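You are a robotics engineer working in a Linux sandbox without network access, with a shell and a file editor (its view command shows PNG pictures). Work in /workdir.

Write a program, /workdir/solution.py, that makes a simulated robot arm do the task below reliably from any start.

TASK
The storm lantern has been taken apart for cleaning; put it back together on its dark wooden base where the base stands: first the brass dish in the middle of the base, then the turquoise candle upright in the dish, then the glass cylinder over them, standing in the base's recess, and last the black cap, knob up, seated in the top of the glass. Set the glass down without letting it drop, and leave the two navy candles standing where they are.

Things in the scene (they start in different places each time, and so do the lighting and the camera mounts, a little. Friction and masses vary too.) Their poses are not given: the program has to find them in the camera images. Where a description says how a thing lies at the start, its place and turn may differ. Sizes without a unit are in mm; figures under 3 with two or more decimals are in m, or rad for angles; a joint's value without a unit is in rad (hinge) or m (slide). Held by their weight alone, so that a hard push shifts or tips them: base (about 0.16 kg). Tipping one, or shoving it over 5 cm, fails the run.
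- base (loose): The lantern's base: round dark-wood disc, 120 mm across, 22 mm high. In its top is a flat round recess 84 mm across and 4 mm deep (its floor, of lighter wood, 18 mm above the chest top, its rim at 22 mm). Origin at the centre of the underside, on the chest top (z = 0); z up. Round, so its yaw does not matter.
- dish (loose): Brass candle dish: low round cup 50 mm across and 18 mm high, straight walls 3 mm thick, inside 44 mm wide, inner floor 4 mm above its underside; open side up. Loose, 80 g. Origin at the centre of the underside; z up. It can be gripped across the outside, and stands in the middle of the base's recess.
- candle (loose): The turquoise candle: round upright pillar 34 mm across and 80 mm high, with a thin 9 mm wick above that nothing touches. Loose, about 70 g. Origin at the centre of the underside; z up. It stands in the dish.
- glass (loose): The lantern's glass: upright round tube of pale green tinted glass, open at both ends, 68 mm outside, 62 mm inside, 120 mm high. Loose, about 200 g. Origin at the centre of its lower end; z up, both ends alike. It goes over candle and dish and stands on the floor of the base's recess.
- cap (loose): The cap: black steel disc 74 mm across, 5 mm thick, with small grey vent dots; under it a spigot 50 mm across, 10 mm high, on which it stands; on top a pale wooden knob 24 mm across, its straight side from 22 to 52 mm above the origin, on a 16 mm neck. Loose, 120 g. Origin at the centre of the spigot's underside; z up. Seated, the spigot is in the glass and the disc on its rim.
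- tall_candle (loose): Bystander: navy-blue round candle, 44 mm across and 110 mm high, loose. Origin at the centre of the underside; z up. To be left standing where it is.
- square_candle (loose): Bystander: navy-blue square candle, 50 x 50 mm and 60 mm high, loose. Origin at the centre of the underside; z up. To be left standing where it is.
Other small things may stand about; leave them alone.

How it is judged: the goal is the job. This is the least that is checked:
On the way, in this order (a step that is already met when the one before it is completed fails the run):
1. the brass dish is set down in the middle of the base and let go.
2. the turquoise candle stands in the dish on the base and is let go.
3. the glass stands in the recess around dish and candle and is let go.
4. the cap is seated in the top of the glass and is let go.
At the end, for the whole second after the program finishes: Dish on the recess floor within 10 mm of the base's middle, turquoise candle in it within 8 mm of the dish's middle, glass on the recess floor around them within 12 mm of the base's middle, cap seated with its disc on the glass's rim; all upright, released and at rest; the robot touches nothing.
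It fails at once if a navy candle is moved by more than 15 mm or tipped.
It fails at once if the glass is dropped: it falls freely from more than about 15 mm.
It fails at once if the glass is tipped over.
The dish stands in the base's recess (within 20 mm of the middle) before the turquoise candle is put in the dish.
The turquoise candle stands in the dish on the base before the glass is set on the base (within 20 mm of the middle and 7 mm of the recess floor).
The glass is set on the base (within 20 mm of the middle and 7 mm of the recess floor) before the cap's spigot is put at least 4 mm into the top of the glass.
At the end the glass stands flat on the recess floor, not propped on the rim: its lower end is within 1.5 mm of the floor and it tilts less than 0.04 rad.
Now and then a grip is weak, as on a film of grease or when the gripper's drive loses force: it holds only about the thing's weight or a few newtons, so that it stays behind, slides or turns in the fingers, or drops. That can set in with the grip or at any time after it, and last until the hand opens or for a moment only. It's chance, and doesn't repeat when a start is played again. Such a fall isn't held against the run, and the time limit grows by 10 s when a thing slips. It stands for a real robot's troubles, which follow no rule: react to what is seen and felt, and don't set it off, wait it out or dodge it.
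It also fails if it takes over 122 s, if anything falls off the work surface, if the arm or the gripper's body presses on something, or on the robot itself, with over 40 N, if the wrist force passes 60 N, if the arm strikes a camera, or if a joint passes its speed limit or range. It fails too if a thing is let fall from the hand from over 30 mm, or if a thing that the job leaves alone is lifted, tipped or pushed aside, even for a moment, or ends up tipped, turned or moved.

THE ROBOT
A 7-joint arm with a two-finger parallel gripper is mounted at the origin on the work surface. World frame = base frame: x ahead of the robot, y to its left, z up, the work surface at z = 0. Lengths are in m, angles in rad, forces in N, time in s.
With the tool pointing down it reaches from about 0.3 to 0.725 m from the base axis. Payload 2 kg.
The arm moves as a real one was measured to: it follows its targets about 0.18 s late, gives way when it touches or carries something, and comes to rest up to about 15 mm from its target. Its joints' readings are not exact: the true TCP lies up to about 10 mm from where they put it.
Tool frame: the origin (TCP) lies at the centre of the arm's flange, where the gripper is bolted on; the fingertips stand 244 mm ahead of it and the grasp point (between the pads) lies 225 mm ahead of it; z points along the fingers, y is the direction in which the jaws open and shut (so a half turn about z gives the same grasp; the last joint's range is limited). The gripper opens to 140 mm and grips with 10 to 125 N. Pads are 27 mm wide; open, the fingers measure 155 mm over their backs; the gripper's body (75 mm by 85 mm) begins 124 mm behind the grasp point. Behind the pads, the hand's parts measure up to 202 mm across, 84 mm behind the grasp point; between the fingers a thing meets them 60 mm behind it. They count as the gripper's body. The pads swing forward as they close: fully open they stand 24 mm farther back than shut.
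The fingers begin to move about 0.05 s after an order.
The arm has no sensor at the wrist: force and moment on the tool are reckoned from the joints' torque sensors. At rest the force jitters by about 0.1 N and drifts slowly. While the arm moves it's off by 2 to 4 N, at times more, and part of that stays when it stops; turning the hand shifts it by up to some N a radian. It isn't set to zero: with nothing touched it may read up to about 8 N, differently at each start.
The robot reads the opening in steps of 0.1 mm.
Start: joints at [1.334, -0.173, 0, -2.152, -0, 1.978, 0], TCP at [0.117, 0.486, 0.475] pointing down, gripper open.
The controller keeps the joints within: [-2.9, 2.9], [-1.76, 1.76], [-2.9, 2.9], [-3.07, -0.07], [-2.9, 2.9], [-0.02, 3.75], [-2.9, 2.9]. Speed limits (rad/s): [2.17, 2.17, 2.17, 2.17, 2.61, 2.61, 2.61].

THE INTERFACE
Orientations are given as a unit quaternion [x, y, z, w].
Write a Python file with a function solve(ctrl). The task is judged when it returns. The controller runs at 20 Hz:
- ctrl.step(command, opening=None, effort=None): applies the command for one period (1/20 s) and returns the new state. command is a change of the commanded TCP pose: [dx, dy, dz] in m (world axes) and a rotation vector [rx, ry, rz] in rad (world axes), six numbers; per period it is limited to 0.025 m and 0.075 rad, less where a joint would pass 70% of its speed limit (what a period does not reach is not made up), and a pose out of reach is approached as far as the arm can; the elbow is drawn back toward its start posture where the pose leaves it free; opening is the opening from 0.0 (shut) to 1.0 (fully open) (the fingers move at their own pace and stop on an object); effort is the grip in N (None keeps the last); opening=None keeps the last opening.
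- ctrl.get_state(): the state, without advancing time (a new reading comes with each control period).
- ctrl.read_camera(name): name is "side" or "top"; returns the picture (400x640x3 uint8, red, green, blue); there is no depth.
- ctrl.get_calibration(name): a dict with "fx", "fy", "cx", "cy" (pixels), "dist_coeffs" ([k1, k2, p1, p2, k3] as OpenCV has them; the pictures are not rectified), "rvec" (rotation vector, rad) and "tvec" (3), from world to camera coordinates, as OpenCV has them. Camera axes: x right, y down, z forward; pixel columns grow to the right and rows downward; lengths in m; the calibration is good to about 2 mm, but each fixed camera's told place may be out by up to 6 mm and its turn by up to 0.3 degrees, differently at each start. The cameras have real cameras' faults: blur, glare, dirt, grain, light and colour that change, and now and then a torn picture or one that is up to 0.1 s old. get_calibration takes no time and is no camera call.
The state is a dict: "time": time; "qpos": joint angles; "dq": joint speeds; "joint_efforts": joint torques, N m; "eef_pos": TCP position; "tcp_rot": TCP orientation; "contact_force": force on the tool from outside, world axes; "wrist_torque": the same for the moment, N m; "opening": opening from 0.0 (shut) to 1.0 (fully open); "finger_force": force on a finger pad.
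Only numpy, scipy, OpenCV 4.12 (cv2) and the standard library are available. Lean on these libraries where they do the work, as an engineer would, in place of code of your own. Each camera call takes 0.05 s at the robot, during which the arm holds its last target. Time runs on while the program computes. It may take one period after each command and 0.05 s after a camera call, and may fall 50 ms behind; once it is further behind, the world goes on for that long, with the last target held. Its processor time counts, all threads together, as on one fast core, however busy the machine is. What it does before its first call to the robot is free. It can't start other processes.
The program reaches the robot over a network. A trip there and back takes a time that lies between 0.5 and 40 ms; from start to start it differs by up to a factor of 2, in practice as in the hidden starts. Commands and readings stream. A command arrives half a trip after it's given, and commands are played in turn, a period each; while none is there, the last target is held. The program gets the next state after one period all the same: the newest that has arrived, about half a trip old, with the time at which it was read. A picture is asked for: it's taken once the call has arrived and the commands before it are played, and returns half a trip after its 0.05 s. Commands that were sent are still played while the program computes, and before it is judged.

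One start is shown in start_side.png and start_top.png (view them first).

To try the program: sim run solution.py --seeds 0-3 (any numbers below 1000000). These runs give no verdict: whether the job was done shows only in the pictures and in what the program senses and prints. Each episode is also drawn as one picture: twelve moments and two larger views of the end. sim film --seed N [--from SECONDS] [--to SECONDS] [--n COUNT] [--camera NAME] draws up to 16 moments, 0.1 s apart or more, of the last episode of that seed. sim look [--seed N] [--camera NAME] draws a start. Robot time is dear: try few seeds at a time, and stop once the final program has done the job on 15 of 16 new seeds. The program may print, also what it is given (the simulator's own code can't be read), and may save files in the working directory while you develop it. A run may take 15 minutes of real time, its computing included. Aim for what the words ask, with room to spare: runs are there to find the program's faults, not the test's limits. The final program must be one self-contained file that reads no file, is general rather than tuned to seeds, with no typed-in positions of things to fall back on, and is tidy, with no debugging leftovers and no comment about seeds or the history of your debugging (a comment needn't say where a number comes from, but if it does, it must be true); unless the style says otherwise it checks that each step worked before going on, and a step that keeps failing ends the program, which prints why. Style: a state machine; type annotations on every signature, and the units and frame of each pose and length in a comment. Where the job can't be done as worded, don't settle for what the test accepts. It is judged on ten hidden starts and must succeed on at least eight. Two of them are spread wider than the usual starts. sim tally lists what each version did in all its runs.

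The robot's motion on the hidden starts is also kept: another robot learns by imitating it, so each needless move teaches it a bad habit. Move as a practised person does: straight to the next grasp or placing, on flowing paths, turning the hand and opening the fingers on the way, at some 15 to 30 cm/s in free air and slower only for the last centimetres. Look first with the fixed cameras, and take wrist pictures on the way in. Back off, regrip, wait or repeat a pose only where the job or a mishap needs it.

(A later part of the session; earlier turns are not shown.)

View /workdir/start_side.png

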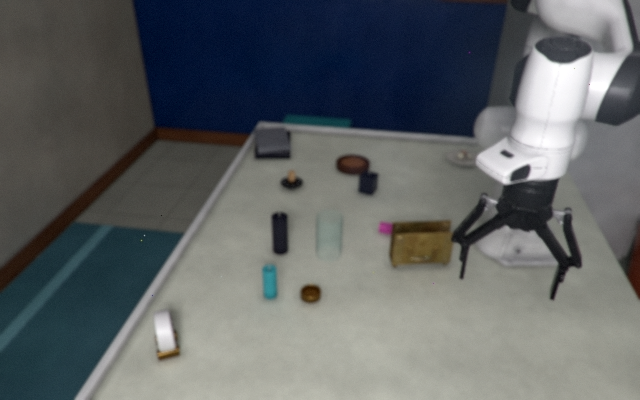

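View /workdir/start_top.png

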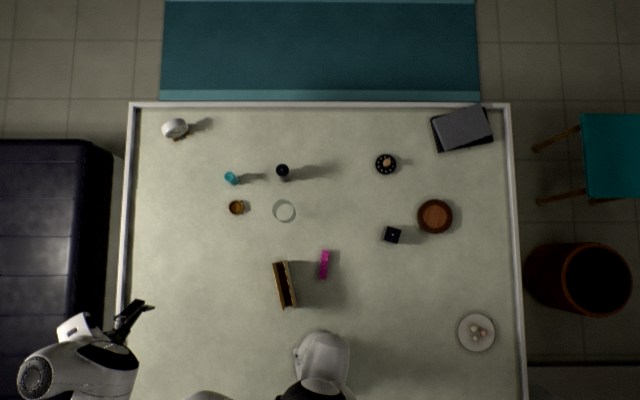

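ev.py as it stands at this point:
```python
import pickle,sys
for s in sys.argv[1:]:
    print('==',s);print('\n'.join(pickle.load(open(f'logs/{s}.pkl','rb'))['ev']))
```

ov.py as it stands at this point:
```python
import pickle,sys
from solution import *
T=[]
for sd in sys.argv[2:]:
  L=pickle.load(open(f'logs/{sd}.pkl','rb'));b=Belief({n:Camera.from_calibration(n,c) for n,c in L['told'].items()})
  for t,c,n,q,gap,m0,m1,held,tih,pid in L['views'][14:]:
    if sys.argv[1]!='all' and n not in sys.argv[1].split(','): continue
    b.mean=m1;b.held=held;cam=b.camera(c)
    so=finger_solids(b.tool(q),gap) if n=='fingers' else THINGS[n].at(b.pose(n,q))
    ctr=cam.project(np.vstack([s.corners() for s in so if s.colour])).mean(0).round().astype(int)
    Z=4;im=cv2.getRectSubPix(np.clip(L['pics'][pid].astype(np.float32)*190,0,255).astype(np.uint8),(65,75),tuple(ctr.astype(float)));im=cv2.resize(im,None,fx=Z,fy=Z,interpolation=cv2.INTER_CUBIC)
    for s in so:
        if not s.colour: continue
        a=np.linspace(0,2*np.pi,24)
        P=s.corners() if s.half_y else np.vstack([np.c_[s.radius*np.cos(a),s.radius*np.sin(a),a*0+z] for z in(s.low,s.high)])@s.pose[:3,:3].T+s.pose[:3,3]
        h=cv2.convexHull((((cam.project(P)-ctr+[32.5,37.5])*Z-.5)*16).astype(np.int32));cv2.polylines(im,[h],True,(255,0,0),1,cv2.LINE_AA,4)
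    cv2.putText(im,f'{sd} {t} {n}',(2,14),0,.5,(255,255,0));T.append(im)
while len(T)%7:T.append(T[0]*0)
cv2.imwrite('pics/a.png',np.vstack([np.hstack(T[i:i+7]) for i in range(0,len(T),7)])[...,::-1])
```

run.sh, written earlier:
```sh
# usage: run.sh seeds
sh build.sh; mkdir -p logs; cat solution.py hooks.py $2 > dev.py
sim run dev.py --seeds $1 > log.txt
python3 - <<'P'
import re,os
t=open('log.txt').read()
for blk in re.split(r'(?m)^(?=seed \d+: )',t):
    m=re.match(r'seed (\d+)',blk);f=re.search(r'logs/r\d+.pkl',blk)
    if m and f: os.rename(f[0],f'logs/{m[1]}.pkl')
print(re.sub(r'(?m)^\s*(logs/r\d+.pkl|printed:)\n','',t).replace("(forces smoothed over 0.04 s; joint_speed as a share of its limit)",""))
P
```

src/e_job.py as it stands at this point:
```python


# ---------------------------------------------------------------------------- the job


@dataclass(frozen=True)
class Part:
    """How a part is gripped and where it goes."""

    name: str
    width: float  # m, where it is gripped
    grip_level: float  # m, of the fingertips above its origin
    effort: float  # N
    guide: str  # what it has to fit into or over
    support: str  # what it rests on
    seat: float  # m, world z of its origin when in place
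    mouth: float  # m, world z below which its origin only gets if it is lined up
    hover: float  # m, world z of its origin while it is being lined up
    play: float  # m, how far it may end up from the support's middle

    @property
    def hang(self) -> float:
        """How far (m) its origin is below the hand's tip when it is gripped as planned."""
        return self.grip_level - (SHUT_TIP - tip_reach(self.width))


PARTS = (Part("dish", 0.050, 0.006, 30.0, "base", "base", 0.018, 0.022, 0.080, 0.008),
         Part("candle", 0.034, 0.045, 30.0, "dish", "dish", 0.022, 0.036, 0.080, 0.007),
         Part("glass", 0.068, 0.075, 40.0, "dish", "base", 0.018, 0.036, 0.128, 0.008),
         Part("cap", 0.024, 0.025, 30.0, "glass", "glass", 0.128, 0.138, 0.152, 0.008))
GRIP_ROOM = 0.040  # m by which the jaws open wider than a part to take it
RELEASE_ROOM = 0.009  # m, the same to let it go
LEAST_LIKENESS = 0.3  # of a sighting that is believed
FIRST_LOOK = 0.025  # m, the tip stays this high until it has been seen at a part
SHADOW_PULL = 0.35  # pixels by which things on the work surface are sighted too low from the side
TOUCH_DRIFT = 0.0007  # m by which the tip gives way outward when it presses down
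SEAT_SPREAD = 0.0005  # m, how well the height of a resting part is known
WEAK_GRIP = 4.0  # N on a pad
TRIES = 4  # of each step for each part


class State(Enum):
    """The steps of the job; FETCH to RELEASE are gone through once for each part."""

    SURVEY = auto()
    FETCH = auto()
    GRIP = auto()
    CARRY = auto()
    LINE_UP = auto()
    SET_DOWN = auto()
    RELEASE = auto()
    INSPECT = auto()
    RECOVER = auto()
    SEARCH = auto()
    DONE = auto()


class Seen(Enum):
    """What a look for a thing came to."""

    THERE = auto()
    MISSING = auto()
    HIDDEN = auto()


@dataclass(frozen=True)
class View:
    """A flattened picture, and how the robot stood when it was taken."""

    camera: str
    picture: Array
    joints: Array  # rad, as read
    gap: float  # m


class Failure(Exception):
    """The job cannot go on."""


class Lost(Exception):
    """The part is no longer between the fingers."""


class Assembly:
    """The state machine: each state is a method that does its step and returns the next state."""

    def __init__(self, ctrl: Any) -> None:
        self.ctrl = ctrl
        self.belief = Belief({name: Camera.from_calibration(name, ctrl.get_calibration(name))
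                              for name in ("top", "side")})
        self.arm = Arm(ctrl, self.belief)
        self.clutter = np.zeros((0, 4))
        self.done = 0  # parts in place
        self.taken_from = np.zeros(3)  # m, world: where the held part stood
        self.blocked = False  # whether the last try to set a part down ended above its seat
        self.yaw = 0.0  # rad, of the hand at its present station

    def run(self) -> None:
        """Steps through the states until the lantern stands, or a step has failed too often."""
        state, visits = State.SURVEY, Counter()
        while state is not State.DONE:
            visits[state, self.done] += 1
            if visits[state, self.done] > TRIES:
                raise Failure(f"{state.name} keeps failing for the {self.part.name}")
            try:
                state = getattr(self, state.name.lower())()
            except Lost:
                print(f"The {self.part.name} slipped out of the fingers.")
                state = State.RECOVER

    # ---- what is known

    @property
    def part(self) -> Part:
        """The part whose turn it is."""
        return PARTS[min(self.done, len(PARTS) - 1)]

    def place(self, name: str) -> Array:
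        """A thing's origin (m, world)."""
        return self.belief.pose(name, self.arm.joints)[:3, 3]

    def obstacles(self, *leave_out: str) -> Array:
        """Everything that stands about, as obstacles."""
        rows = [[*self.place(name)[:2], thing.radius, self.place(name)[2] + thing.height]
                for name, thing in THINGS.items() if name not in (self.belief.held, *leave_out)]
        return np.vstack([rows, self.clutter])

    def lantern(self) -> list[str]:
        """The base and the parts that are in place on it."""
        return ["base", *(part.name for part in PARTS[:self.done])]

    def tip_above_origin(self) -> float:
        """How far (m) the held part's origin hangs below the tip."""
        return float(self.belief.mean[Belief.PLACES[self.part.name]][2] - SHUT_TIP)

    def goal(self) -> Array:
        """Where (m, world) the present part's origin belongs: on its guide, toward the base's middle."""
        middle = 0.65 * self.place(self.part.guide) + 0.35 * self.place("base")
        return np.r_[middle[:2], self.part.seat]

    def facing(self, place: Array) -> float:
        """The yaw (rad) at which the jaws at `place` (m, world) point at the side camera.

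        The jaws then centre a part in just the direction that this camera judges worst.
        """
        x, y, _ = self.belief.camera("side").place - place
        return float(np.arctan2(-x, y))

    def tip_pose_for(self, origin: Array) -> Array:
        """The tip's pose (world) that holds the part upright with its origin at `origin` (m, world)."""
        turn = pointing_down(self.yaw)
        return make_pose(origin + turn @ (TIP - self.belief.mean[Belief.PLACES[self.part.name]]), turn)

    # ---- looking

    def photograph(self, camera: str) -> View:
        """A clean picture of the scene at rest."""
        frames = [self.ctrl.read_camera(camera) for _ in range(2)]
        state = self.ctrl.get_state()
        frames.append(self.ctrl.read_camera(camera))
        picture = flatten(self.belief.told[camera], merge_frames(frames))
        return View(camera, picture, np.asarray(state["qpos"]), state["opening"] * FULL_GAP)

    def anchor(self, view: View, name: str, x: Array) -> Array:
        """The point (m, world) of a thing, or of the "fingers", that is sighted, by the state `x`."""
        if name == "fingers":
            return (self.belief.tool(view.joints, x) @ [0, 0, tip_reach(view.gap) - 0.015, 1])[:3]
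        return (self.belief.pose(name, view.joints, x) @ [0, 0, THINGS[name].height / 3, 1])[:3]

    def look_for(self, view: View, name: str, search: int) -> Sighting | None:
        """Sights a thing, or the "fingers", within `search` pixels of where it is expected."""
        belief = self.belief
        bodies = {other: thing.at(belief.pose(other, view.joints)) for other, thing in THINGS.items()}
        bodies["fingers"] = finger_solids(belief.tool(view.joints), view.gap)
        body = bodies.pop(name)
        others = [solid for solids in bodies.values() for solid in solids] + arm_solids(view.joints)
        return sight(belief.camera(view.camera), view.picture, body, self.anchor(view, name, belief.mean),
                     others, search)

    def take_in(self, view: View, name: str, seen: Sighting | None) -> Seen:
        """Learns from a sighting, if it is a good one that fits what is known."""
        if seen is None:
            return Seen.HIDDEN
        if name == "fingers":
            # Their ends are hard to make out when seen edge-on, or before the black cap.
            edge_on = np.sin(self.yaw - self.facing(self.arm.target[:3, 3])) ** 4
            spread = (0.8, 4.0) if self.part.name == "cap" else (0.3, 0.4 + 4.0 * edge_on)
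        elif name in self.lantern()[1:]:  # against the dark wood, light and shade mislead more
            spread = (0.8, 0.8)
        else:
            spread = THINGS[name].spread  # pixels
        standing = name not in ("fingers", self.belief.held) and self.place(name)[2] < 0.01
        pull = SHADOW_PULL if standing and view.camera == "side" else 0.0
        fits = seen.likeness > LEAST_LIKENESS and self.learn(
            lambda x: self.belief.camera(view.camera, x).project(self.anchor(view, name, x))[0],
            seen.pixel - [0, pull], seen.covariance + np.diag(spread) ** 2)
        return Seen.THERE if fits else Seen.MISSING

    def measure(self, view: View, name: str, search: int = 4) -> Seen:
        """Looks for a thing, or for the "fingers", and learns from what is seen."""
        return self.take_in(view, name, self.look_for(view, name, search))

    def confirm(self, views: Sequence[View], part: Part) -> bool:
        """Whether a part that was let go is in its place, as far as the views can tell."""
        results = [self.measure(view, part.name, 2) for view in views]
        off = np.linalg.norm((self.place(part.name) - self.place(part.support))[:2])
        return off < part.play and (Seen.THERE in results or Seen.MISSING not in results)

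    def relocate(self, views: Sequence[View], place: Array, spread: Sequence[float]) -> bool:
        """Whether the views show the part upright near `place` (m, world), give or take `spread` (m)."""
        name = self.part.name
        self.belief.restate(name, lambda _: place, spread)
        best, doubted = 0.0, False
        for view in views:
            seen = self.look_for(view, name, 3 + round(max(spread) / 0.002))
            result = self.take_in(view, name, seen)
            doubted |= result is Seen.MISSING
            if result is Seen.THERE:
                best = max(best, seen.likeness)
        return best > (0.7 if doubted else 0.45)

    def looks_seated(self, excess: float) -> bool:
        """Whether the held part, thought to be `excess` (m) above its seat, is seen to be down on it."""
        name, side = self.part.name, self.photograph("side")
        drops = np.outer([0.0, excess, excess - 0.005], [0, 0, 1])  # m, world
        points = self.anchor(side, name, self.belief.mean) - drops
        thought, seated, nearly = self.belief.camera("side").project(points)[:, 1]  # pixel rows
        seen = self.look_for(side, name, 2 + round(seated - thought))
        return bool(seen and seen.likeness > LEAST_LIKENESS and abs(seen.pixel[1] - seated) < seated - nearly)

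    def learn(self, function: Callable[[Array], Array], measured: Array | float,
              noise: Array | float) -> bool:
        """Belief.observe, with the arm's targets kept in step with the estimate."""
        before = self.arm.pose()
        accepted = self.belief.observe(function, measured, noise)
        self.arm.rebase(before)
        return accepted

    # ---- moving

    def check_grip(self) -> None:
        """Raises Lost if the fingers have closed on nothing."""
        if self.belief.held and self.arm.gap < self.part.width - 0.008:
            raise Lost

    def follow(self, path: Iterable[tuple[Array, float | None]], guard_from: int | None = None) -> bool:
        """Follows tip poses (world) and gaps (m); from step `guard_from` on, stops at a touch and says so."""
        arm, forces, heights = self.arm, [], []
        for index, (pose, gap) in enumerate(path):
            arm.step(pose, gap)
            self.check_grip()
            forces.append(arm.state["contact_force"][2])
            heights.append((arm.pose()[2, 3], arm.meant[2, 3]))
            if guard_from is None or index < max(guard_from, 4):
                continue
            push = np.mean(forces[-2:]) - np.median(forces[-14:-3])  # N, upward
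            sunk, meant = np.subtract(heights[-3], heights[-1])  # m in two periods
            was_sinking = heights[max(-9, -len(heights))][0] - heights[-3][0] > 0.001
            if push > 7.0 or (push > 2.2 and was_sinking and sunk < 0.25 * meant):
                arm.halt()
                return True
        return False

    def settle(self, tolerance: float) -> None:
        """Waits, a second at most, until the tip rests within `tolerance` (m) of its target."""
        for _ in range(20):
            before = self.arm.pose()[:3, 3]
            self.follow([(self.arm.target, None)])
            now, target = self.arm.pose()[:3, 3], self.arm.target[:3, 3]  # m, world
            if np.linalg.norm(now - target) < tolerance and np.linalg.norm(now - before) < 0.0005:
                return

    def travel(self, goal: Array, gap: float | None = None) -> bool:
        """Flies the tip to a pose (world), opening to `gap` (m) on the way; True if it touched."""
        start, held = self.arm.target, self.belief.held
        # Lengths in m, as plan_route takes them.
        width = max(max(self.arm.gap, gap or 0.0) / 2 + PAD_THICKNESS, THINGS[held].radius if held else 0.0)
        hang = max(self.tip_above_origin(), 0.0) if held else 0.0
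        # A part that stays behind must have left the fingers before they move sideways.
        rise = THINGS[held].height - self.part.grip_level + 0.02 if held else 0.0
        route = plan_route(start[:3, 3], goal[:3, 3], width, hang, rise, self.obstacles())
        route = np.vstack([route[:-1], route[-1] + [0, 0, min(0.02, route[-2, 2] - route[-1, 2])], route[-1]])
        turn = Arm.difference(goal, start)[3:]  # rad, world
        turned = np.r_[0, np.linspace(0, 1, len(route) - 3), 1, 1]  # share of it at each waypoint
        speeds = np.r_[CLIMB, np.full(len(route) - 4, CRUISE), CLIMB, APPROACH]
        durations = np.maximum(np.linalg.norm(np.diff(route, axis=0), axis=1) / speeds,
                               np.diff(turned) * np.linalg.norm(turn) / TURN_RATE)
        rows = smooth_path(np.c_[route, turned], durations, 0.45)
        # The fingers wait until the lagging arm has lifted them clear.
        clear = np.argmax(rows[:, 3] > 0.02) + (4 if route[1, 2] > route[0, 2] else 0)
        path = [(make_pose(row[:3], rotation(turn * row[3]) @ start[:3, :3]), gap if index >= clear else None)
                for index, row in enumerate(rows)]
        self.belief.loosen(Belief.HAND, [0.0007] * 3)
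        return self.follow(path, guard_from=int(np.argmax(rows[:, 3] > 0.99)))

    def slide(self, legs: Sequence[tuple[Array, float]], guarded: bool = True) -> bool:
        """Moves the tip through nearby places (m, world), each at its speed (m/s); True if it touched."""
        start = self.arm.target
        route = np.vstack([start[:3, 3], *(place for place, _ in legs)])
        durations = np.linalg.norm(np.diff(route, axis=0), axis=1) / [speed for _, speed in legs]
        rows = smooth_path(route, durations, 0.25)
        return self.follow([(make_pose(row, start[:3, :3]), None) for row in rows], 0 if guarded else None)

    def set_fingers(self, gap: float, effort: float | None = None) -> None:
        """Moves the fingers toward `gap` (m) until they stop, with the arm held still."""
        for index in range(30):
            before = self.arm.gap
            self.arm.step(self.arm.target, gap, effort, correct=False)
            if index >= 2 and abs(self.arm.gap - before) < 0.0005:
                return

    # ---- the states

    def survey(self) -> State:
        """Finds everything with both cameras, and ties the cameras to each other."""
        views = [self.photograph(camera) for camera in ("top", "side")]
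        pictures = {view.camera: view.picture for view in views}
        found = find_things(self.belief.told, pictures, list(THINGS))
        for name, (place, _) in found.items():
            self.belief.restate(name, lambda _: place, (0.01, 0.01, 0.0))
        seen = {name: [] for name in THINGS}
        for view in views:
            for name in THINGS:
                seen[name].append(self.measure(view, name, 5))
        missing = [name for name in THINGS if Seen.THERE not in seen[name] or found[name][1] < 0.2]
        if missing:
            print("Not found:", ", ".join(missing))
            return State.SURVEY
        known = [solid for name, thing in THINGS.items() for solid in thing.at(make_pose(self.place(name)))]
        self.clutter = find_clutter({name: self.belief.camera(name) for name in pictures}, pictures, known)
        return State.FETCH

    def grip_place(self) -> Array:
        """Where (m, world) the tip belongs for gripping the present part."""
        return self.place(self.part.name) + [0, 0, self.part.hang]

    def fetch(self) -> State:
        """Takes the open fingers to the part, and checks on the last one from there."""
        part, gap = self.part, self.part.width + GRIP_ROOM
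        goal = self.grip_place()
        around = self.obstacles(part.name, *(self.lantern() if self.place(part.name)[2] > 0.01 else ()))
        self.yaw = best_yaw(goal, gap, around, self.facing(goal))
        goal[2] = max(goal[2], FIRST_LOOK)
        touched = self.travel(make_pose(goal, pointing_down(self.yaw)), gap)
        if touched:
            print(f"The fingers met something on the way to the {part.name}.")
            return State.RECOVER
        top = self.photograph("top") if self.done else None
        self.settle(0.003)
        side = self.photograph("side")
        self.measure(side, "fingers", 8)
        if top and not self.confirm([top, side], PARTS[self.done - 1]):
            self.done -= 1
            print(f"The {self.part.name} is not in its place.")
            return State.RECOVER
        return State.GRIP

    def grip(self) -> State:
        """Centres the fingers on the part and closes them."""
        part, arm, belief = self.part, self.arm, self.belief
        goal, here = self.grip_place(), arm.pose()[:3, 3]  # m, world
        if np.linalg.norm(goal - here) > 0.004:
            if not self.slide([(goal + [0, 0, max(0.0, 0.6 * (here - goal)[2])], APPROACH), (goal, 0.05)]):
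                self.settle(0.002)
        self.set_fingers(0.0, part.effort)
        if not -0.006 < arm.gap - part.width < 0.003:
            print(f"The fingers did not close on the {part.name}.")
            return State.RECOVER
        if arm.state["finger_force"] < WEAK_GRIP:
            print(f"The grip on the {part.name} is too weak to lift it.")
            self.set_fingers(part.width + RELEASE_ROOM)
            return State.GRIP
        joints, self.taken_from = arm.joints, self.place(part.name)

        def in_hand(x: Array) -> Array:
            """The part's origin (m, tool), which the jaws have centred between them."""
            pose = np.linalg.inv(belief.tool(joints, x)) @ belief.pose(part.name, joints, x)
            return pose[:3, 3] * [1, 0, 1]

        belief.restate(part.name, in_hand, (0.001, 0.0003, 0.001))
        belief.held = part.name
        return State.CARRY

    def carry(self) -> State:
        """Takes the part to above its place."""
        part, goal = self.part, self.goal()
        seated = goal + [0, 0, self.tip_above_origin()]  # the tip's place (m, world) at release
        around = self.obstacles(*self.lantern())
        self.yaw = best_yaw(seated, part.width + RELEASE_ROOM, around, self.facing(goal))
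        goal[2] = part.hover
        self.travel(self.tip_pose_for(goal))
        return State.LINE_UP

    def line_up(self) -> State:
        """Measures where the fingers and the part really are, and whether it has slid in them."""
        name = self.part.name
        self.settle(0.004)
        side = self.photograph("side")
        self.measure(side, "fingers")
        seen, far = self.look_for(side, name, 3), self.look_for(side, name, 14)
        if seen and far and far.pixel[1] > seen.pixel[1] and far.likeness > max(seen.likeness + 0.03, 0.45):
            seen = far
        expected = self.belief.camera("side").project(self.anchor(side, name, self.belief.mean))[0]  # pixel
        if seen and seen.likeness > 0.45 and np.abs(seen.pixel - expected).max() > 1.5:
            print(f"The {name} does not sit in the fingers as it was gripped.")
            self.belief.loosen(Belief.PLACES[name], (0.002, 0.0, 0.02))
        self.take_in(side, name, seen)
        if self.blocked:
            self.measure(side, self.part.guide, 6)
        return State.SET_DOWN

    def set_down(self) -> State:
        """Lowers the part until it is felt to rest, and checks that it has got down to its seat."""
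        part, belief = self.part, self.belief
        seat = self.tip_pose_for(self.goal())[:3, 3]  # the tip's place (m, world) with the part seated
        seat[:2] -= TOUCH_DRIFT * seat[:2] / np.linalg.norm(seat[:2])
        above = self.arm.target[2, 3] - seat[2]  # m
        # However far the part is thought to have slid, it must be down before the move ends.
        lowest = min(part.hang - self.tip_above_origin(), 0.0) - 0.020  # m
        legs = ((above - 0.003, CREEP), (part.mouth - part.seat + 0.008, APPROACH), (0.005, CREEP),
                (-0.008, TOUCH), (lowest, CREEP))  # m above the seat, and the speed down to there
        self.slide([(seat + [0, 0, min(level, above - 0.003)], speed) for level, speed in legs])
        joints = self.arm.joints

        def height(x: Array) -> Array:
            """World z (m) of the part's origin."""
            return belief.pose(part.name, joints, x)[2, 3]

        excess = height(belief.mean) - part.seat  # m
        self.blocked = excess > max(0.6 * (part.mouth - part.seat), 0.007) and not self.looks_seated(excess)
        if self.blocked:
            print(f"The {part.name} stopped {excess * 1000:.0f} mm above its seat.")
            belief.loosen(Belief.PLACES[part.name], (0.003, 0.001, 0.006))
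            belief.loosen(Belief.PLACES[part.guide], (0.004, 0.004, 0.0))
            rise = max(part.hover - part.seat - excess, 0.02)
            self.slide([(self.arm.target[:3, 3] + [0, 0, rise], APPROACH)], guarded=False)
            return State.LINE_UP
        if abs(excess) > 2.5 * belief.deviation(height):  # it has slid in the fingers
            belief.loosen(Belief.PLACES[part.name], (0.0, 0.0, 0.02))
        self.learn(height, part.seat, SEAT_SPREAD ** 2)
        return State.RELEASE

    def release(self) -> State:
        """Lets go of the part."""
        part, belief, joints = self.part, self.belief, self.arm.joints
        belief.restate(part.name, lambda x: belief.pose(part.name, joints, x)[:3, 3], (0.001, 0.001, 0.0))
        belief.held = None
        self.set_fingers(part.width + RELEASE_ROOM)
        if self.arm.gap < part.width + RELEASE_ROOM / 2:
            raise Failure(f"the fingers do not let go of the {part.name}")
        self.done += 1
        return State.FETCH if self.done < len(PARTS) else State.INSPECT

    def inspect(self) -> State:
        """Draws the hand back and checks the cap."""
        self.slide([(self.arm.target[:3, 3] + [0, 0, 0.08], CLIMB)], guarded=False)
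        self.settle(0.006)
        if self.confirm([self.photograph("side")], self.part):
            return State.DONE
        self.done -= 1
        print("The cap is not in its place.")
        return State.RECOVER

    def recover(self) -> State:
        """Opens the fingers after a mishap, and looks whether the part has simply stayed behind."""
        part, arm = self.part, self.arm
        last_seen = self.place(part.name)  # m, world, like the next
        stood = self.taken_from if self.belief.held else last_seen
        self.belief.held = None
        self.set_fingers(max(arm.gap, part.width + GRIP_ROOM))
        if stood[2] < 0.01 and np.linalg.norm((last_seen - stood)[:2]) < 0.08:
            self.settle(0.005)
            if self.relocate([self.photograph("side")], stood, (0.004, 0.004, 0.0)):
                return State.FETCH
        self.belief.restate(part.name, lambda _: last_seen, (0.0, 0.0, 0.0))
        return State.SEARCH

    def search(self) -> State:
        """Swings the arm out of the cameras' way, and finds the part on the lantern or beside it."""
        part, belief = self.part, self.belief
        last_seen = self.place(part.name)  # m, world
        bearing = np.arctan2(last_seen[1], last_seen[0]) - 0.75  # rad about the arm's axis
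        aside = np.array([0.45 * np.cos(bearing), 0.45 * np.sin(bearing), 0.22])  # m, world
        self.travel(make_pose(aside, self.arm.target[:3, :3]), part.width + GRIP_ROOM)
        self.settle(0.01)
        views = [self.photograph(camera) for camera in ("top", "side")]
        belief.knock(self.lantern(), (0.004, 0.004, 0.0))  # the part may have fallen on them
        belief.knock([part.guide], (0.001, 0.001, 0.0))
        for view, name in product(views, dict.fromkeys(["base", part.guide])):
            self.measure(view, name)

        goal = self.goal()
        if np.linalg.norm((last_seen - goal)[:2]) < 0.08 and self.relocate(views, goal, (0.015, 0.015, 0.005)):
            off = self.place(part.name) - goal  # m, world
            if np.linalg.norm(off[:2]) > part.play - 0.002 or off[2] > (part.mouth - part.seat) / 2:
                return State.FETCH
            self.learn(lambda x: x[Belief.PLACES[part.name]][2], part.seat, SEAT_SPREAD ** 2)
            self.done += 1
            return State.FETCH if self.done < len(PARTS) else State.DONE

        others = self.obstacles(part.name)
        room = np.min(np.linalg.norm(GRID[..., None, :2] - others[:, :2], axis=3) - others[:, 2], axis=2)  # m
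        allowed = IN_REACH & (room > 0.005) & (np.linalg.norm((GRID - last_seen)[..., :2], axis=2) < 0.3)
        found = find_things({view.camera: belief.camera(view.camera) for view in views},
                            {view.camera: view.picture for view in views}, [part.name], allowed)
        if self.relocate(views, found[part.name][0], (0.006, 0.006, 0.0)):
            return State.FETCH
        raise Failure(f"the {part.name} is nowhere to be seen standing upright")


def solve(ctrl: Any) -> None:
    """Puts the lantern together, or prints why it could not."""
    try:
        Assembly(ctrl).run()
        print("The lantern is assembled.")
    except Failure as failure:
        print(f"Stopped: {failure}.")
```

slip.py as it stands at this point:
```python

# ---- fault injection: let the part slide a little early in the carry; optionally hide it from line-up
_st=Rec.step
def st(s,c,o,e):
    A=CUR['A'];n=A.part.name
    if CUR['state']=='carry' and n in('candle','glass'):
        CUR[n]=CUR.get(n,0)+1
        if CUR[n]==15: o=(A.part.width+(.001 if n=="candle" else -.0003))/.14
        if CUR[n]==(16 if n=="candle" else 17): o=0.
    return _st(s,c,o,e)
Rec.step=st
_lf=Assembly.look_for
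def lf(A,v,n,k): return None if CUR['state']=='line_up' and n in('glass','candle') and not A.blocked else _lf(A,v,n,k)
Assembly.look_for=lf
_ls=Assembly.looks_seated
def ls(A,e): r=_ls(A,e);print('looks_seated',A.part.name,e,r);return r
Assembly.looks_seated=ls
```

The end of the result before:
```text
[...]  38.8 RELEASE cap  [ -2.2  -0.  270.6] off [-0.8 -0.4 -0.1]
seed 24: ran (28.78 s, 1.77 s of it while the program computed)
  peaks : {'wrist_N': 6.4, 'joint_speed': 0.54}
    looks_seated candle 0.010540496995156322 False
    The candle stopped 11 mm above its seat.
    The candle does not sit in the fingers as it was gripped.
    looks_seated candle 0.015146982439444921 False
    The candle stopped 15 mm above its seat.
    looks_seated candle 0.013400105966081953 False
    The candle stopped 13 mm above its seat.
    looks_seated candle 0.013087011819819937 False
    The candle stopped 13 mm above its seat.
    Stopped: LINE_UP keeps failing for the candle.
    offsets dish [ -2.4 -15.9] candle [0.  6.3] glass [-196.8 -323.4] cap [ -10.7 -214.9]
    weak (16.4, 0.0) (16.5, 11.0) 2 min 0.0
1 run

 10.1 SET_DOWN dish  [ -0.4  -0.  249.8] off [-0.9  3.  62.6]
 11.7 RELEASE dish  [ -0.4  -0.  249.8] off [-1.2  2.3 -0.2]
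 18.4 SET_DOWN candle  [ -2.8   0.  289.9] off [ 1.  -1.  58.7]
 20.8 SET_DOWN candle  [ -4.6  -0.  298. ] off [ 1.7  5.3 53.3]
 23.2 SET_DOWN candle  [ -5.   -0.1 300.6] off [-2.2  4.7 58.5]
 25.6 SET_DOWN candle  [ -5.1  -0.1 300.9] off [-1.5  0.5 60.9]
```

```bash
cd /workdir; python3 ev.py 24 | sed -n '/SET_DOWN candle/,$p' | grep side; python3 ov.py dish,candle 24; sim film --seed 24 --from 18.4 --to 22.4 --n 8
```

View /workdir/pics/a.png

```text
 20.7     side fingers THERE d=0.30,-0.14 sd=0.17,0.25 like=0.91
 20.8     side candle THERE d=1.00,2.52 sd=0.14,0.35 like=0.92
 20.8     side dish THERE d=3.93,-3.88 sd=0.76,0.67 like=0.82
 23.1     side fingers THERE d=0.11,-0.16 sd=0.11,0.19 like=0.95
 23.1     side candle THERE d=0.31,0.79 sd=0.14,0.28 like=0.93
 23.2     side dish THERE d=-0.57,-2.53 sd=0.73,0.60 like=0.81
 25.5     side fingers THERE d=0.08,-0.12 sd=0.10,0.17 like=0.96
 25.5     side candle THERE d=0.07,0.09 sd=0.13,0.26 like=0.93
 25.6     side dish THERE d=-0.28,-0.84 sd=0.63,0.51 like=0.81
picture: /workdir/pics/part_1_24.png
```

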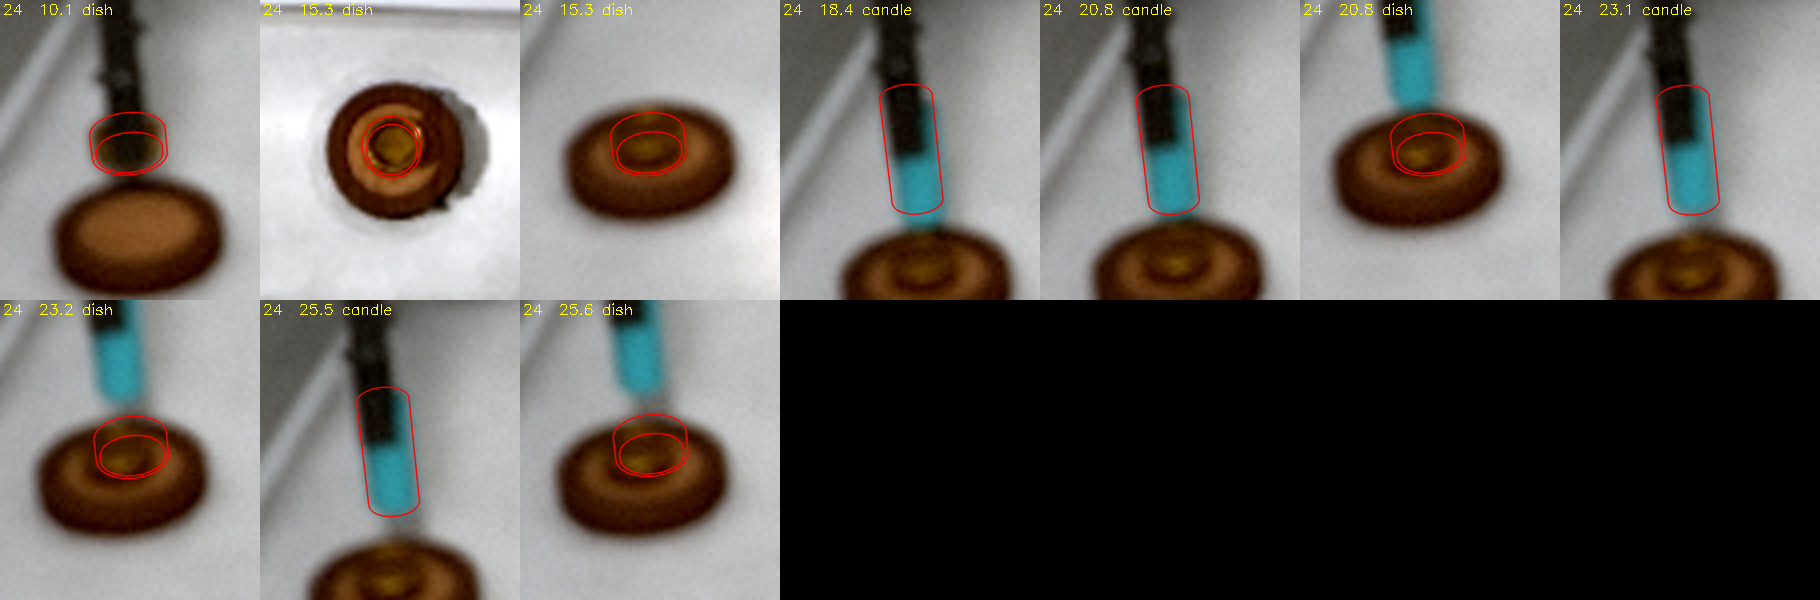

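```bash
cd /workdir; python3 - <<'E'
def edit(p,*prs):
    s=open(p).read()
    for a,b in prs:
        assert a in s,(p,a); s=s.replace(a,b)
    open(p,'w').write(s)
edit('src/e_job.py',
("        if self.blocked:\n            self.measure(side, self.part.guide, 6)\n",""),
("        self.blocked = False  # whether the last try to set a part down ended above its seat\n",""),
("        self.blocked = excess > max(0.6 * (part.mouth - part.seat), 0.007) and not self.looks_seated(excess)\n        if self.blocked:\n","        if excess > max(0.6 * (part.mouth - part.seat), 0.007) and not self.looks_seated(excess):\n"),
("            belief.loosen(Belief.PLACES[part.guide], (0.004, 0.004, 0.0))\n",""),
("part.guide])):\n            self.measure(view, name)","part.guide])):\n            self.measure(view, name, 4 if name == \"base\" else 2)"),
("name, 3 + round(max(spread) / 0.002))","name, 3 if best else 3 + round(max(spread) / 0.002))"))
edit('slip.py',("n in('glass','candle') and not A.blocked","(n=='glass' or n=='candle' and 'b' not in CUR)"),("def ls(A,e): r=","def ls(A,e): CUR['b']=1;r="))
open('slip.py','a').write('''_c=Assembly.carry
def carry(A):
    r=_c(A)
    if A.part.name=='glass': A.belief.mean[Belief.PLACES['glass'].start+2]-=.014
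    return r
Assembly.carry=carry
''')
E
sh run.sh 24 slip.py | grep -v drawn;  python3 ev.py 24 | grep -E 'SET_DOWN|RELEASE' | sed 's/tip.*inhand//'
```

```text
seed 24: ran (43.53 s, 1.7 s of it while the program computed)
  peaks : {'wrist_N': 5.95, 'joint_speed': 0.54}
    looks_seated candle 0.010644955648654496 False
    The candle stopped 11 mm above its seat.
    The candle does not sit in the fingers as it was gripped.
    looks_seated glass 0.013769002677787818 False
    The glass stopped 14 mm above its seat.
    looks_seated glass 0.013882654691467784 False
    The glass stopped 14 mm above its seat.
    looks_seated glass 0.013895063076580522 False
    The glass stopped 14 mm above its seat.
    looks_seated glass 0.013907085001125991 False
    The glass stopped 14 mm above its seat.
    Stopped: LINE_UP keeps failing for the glass.
    offsets dish [-0.3  1.7] candle [-0.4 -0.2] glass [-0.8  0.2] cap [-206.7 -538.4]
    weak (16.5, 0.0) (16.6, 10.9) 2 min 0.0
1 run

 10.2 SET_DOWN dish  [ -0.3  -0.  249.9] off [-1.1  2.8 62.4]
 11.7 RELEASE dish  [ -0.4  -0.  249.9] off [-1.3  2.2 -0.2]
 18.4 SET_DOWN candle  [ -2.7   0.  289.8] off [ 1.  -1.  58.7]
 20.8 SET_DOWN candle  [ -4.5  -0.  298. ] off [-2.1 -0.4 53.5]
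 22.1 RELEASE candle  [ -4.5   0.4 299.8] off [-0.2 -0.1  0.2]
 29.8 SET_DOWN glass  [ -1.8   0.  303. ] off [  0.5  -1.2 124.7]
 33.1 SET_DOWN glass  [ -1.9   0.  303.1] off [  0.2  -0.1 111.8]
 36.3 SET_DOWN glass  [ -1.9   0.  303.1] off [  0.1  -0.2 111.7]
 39.4 SET_DOWN glass  [ -1.9   0.  303.1] off [  0.1  -0.3 111.7]
```

```bash
cd /workdir; python3 - <<'E'
s=open('src/e_job.py').read();a=s.index("    def looks_seated");b=s.index("    def learn(self")
s=s[:a]+'''    def looks_seated(self, excess: float) -> bool:
        """Whether the held part, thought to be `excess` (m) above its seat, looks to be down on it."""
        name, side = self.part.name, self.photograph("side")
        in_hand = self.belief.mean[Belief.PLACES[name]]  # m, tool
        above = self.look_for(side, name, 1)
        in_hand[2] += excess
        seated = self.look_for(side, name, 1)
        row = self.belief.camera("side").project(self.anchor(side, name, self.belief.mean))[0, 1]  # pixels
        in_hand[2] -= excess
        print('DBG',above,seated,row)
        return bool(above and seated and abs(seated.pixel[1] - row) < 2.0
                    and seated.likeness > max(above.likeness, LEAST_LIKENESS))

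'''+s[b:]
s=s.replace("max(0.6 * (part.mouth - part.seat), 0.007)","max(part.mouth - part.seat - 0.004, 0.007)")
open('src/e_job.py','w').write(s)
E
sed -i 's/-=.014/-=.018/' slip.py; cat >> slip.py <<'E'
_t=Assembly.tip_pose_for
def tp(A,o):
    # first set-down of the cap lands on the rim on purpose
    if CUR['state']=='set_down' and A.part.name=='cap' and 'c' not in CUR: CUR['c']=1;o=o+[.011,0,0]
    return _t(A,o)
Assembly.tip_pose_for=tp
E
sh run.sh 24 slip.py | grep -v drawn | tr -d '\n' | sed 's/covariance=array([^)]*)//g; s/    /\n/g' | grep -v '^\s*$'
```

```text
seed 24: ran (46.21 s, 1.48 s of it while the program computed)  peaks : {'wrist_N': 6.38, 'joint_speed': 0.54}
DBG Sighting(pixel=array([244.5, 211.2]), , likeness=0.9133152161434817) Sighting(pixel=array([245. , 215.1]), , likeness=0.8753657798680273) 215.86112775251826
looks_seated candle 0.010579648224873305 False
The candle stopped 11 mm above its seat.
The candle does not sit in the fingers as it was gripped.
DBG Sighting(pixel=array([242.7, 208.5]), , likeness=0.46985024335831843) Sighting(pixel=array([243.5, 215.1]), , likeness=0.642612829281243) 213.67838790136864
looks_seated glass 0.017896197354087557 True
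DBG Sighting(pixel=array([235.1, 182.5]), , likeness=0.80288980895576) Sighting(pixel=array([235. , 183.2]), , likeness=0.7271788138267259) 185.63005588288587
looks_seated cap 0.009536119835610035 False
The cap stopped 10 mm above its seat.
The lantern is assembled.
offsets dish [-0.3  1.7] candle [-0.4 -0. ] glass [0.1 1.1] cap [ 0.7 -1.6]
weak (15.9, 0.0) (16.0, 11.0) 2 min 0.01 run
```

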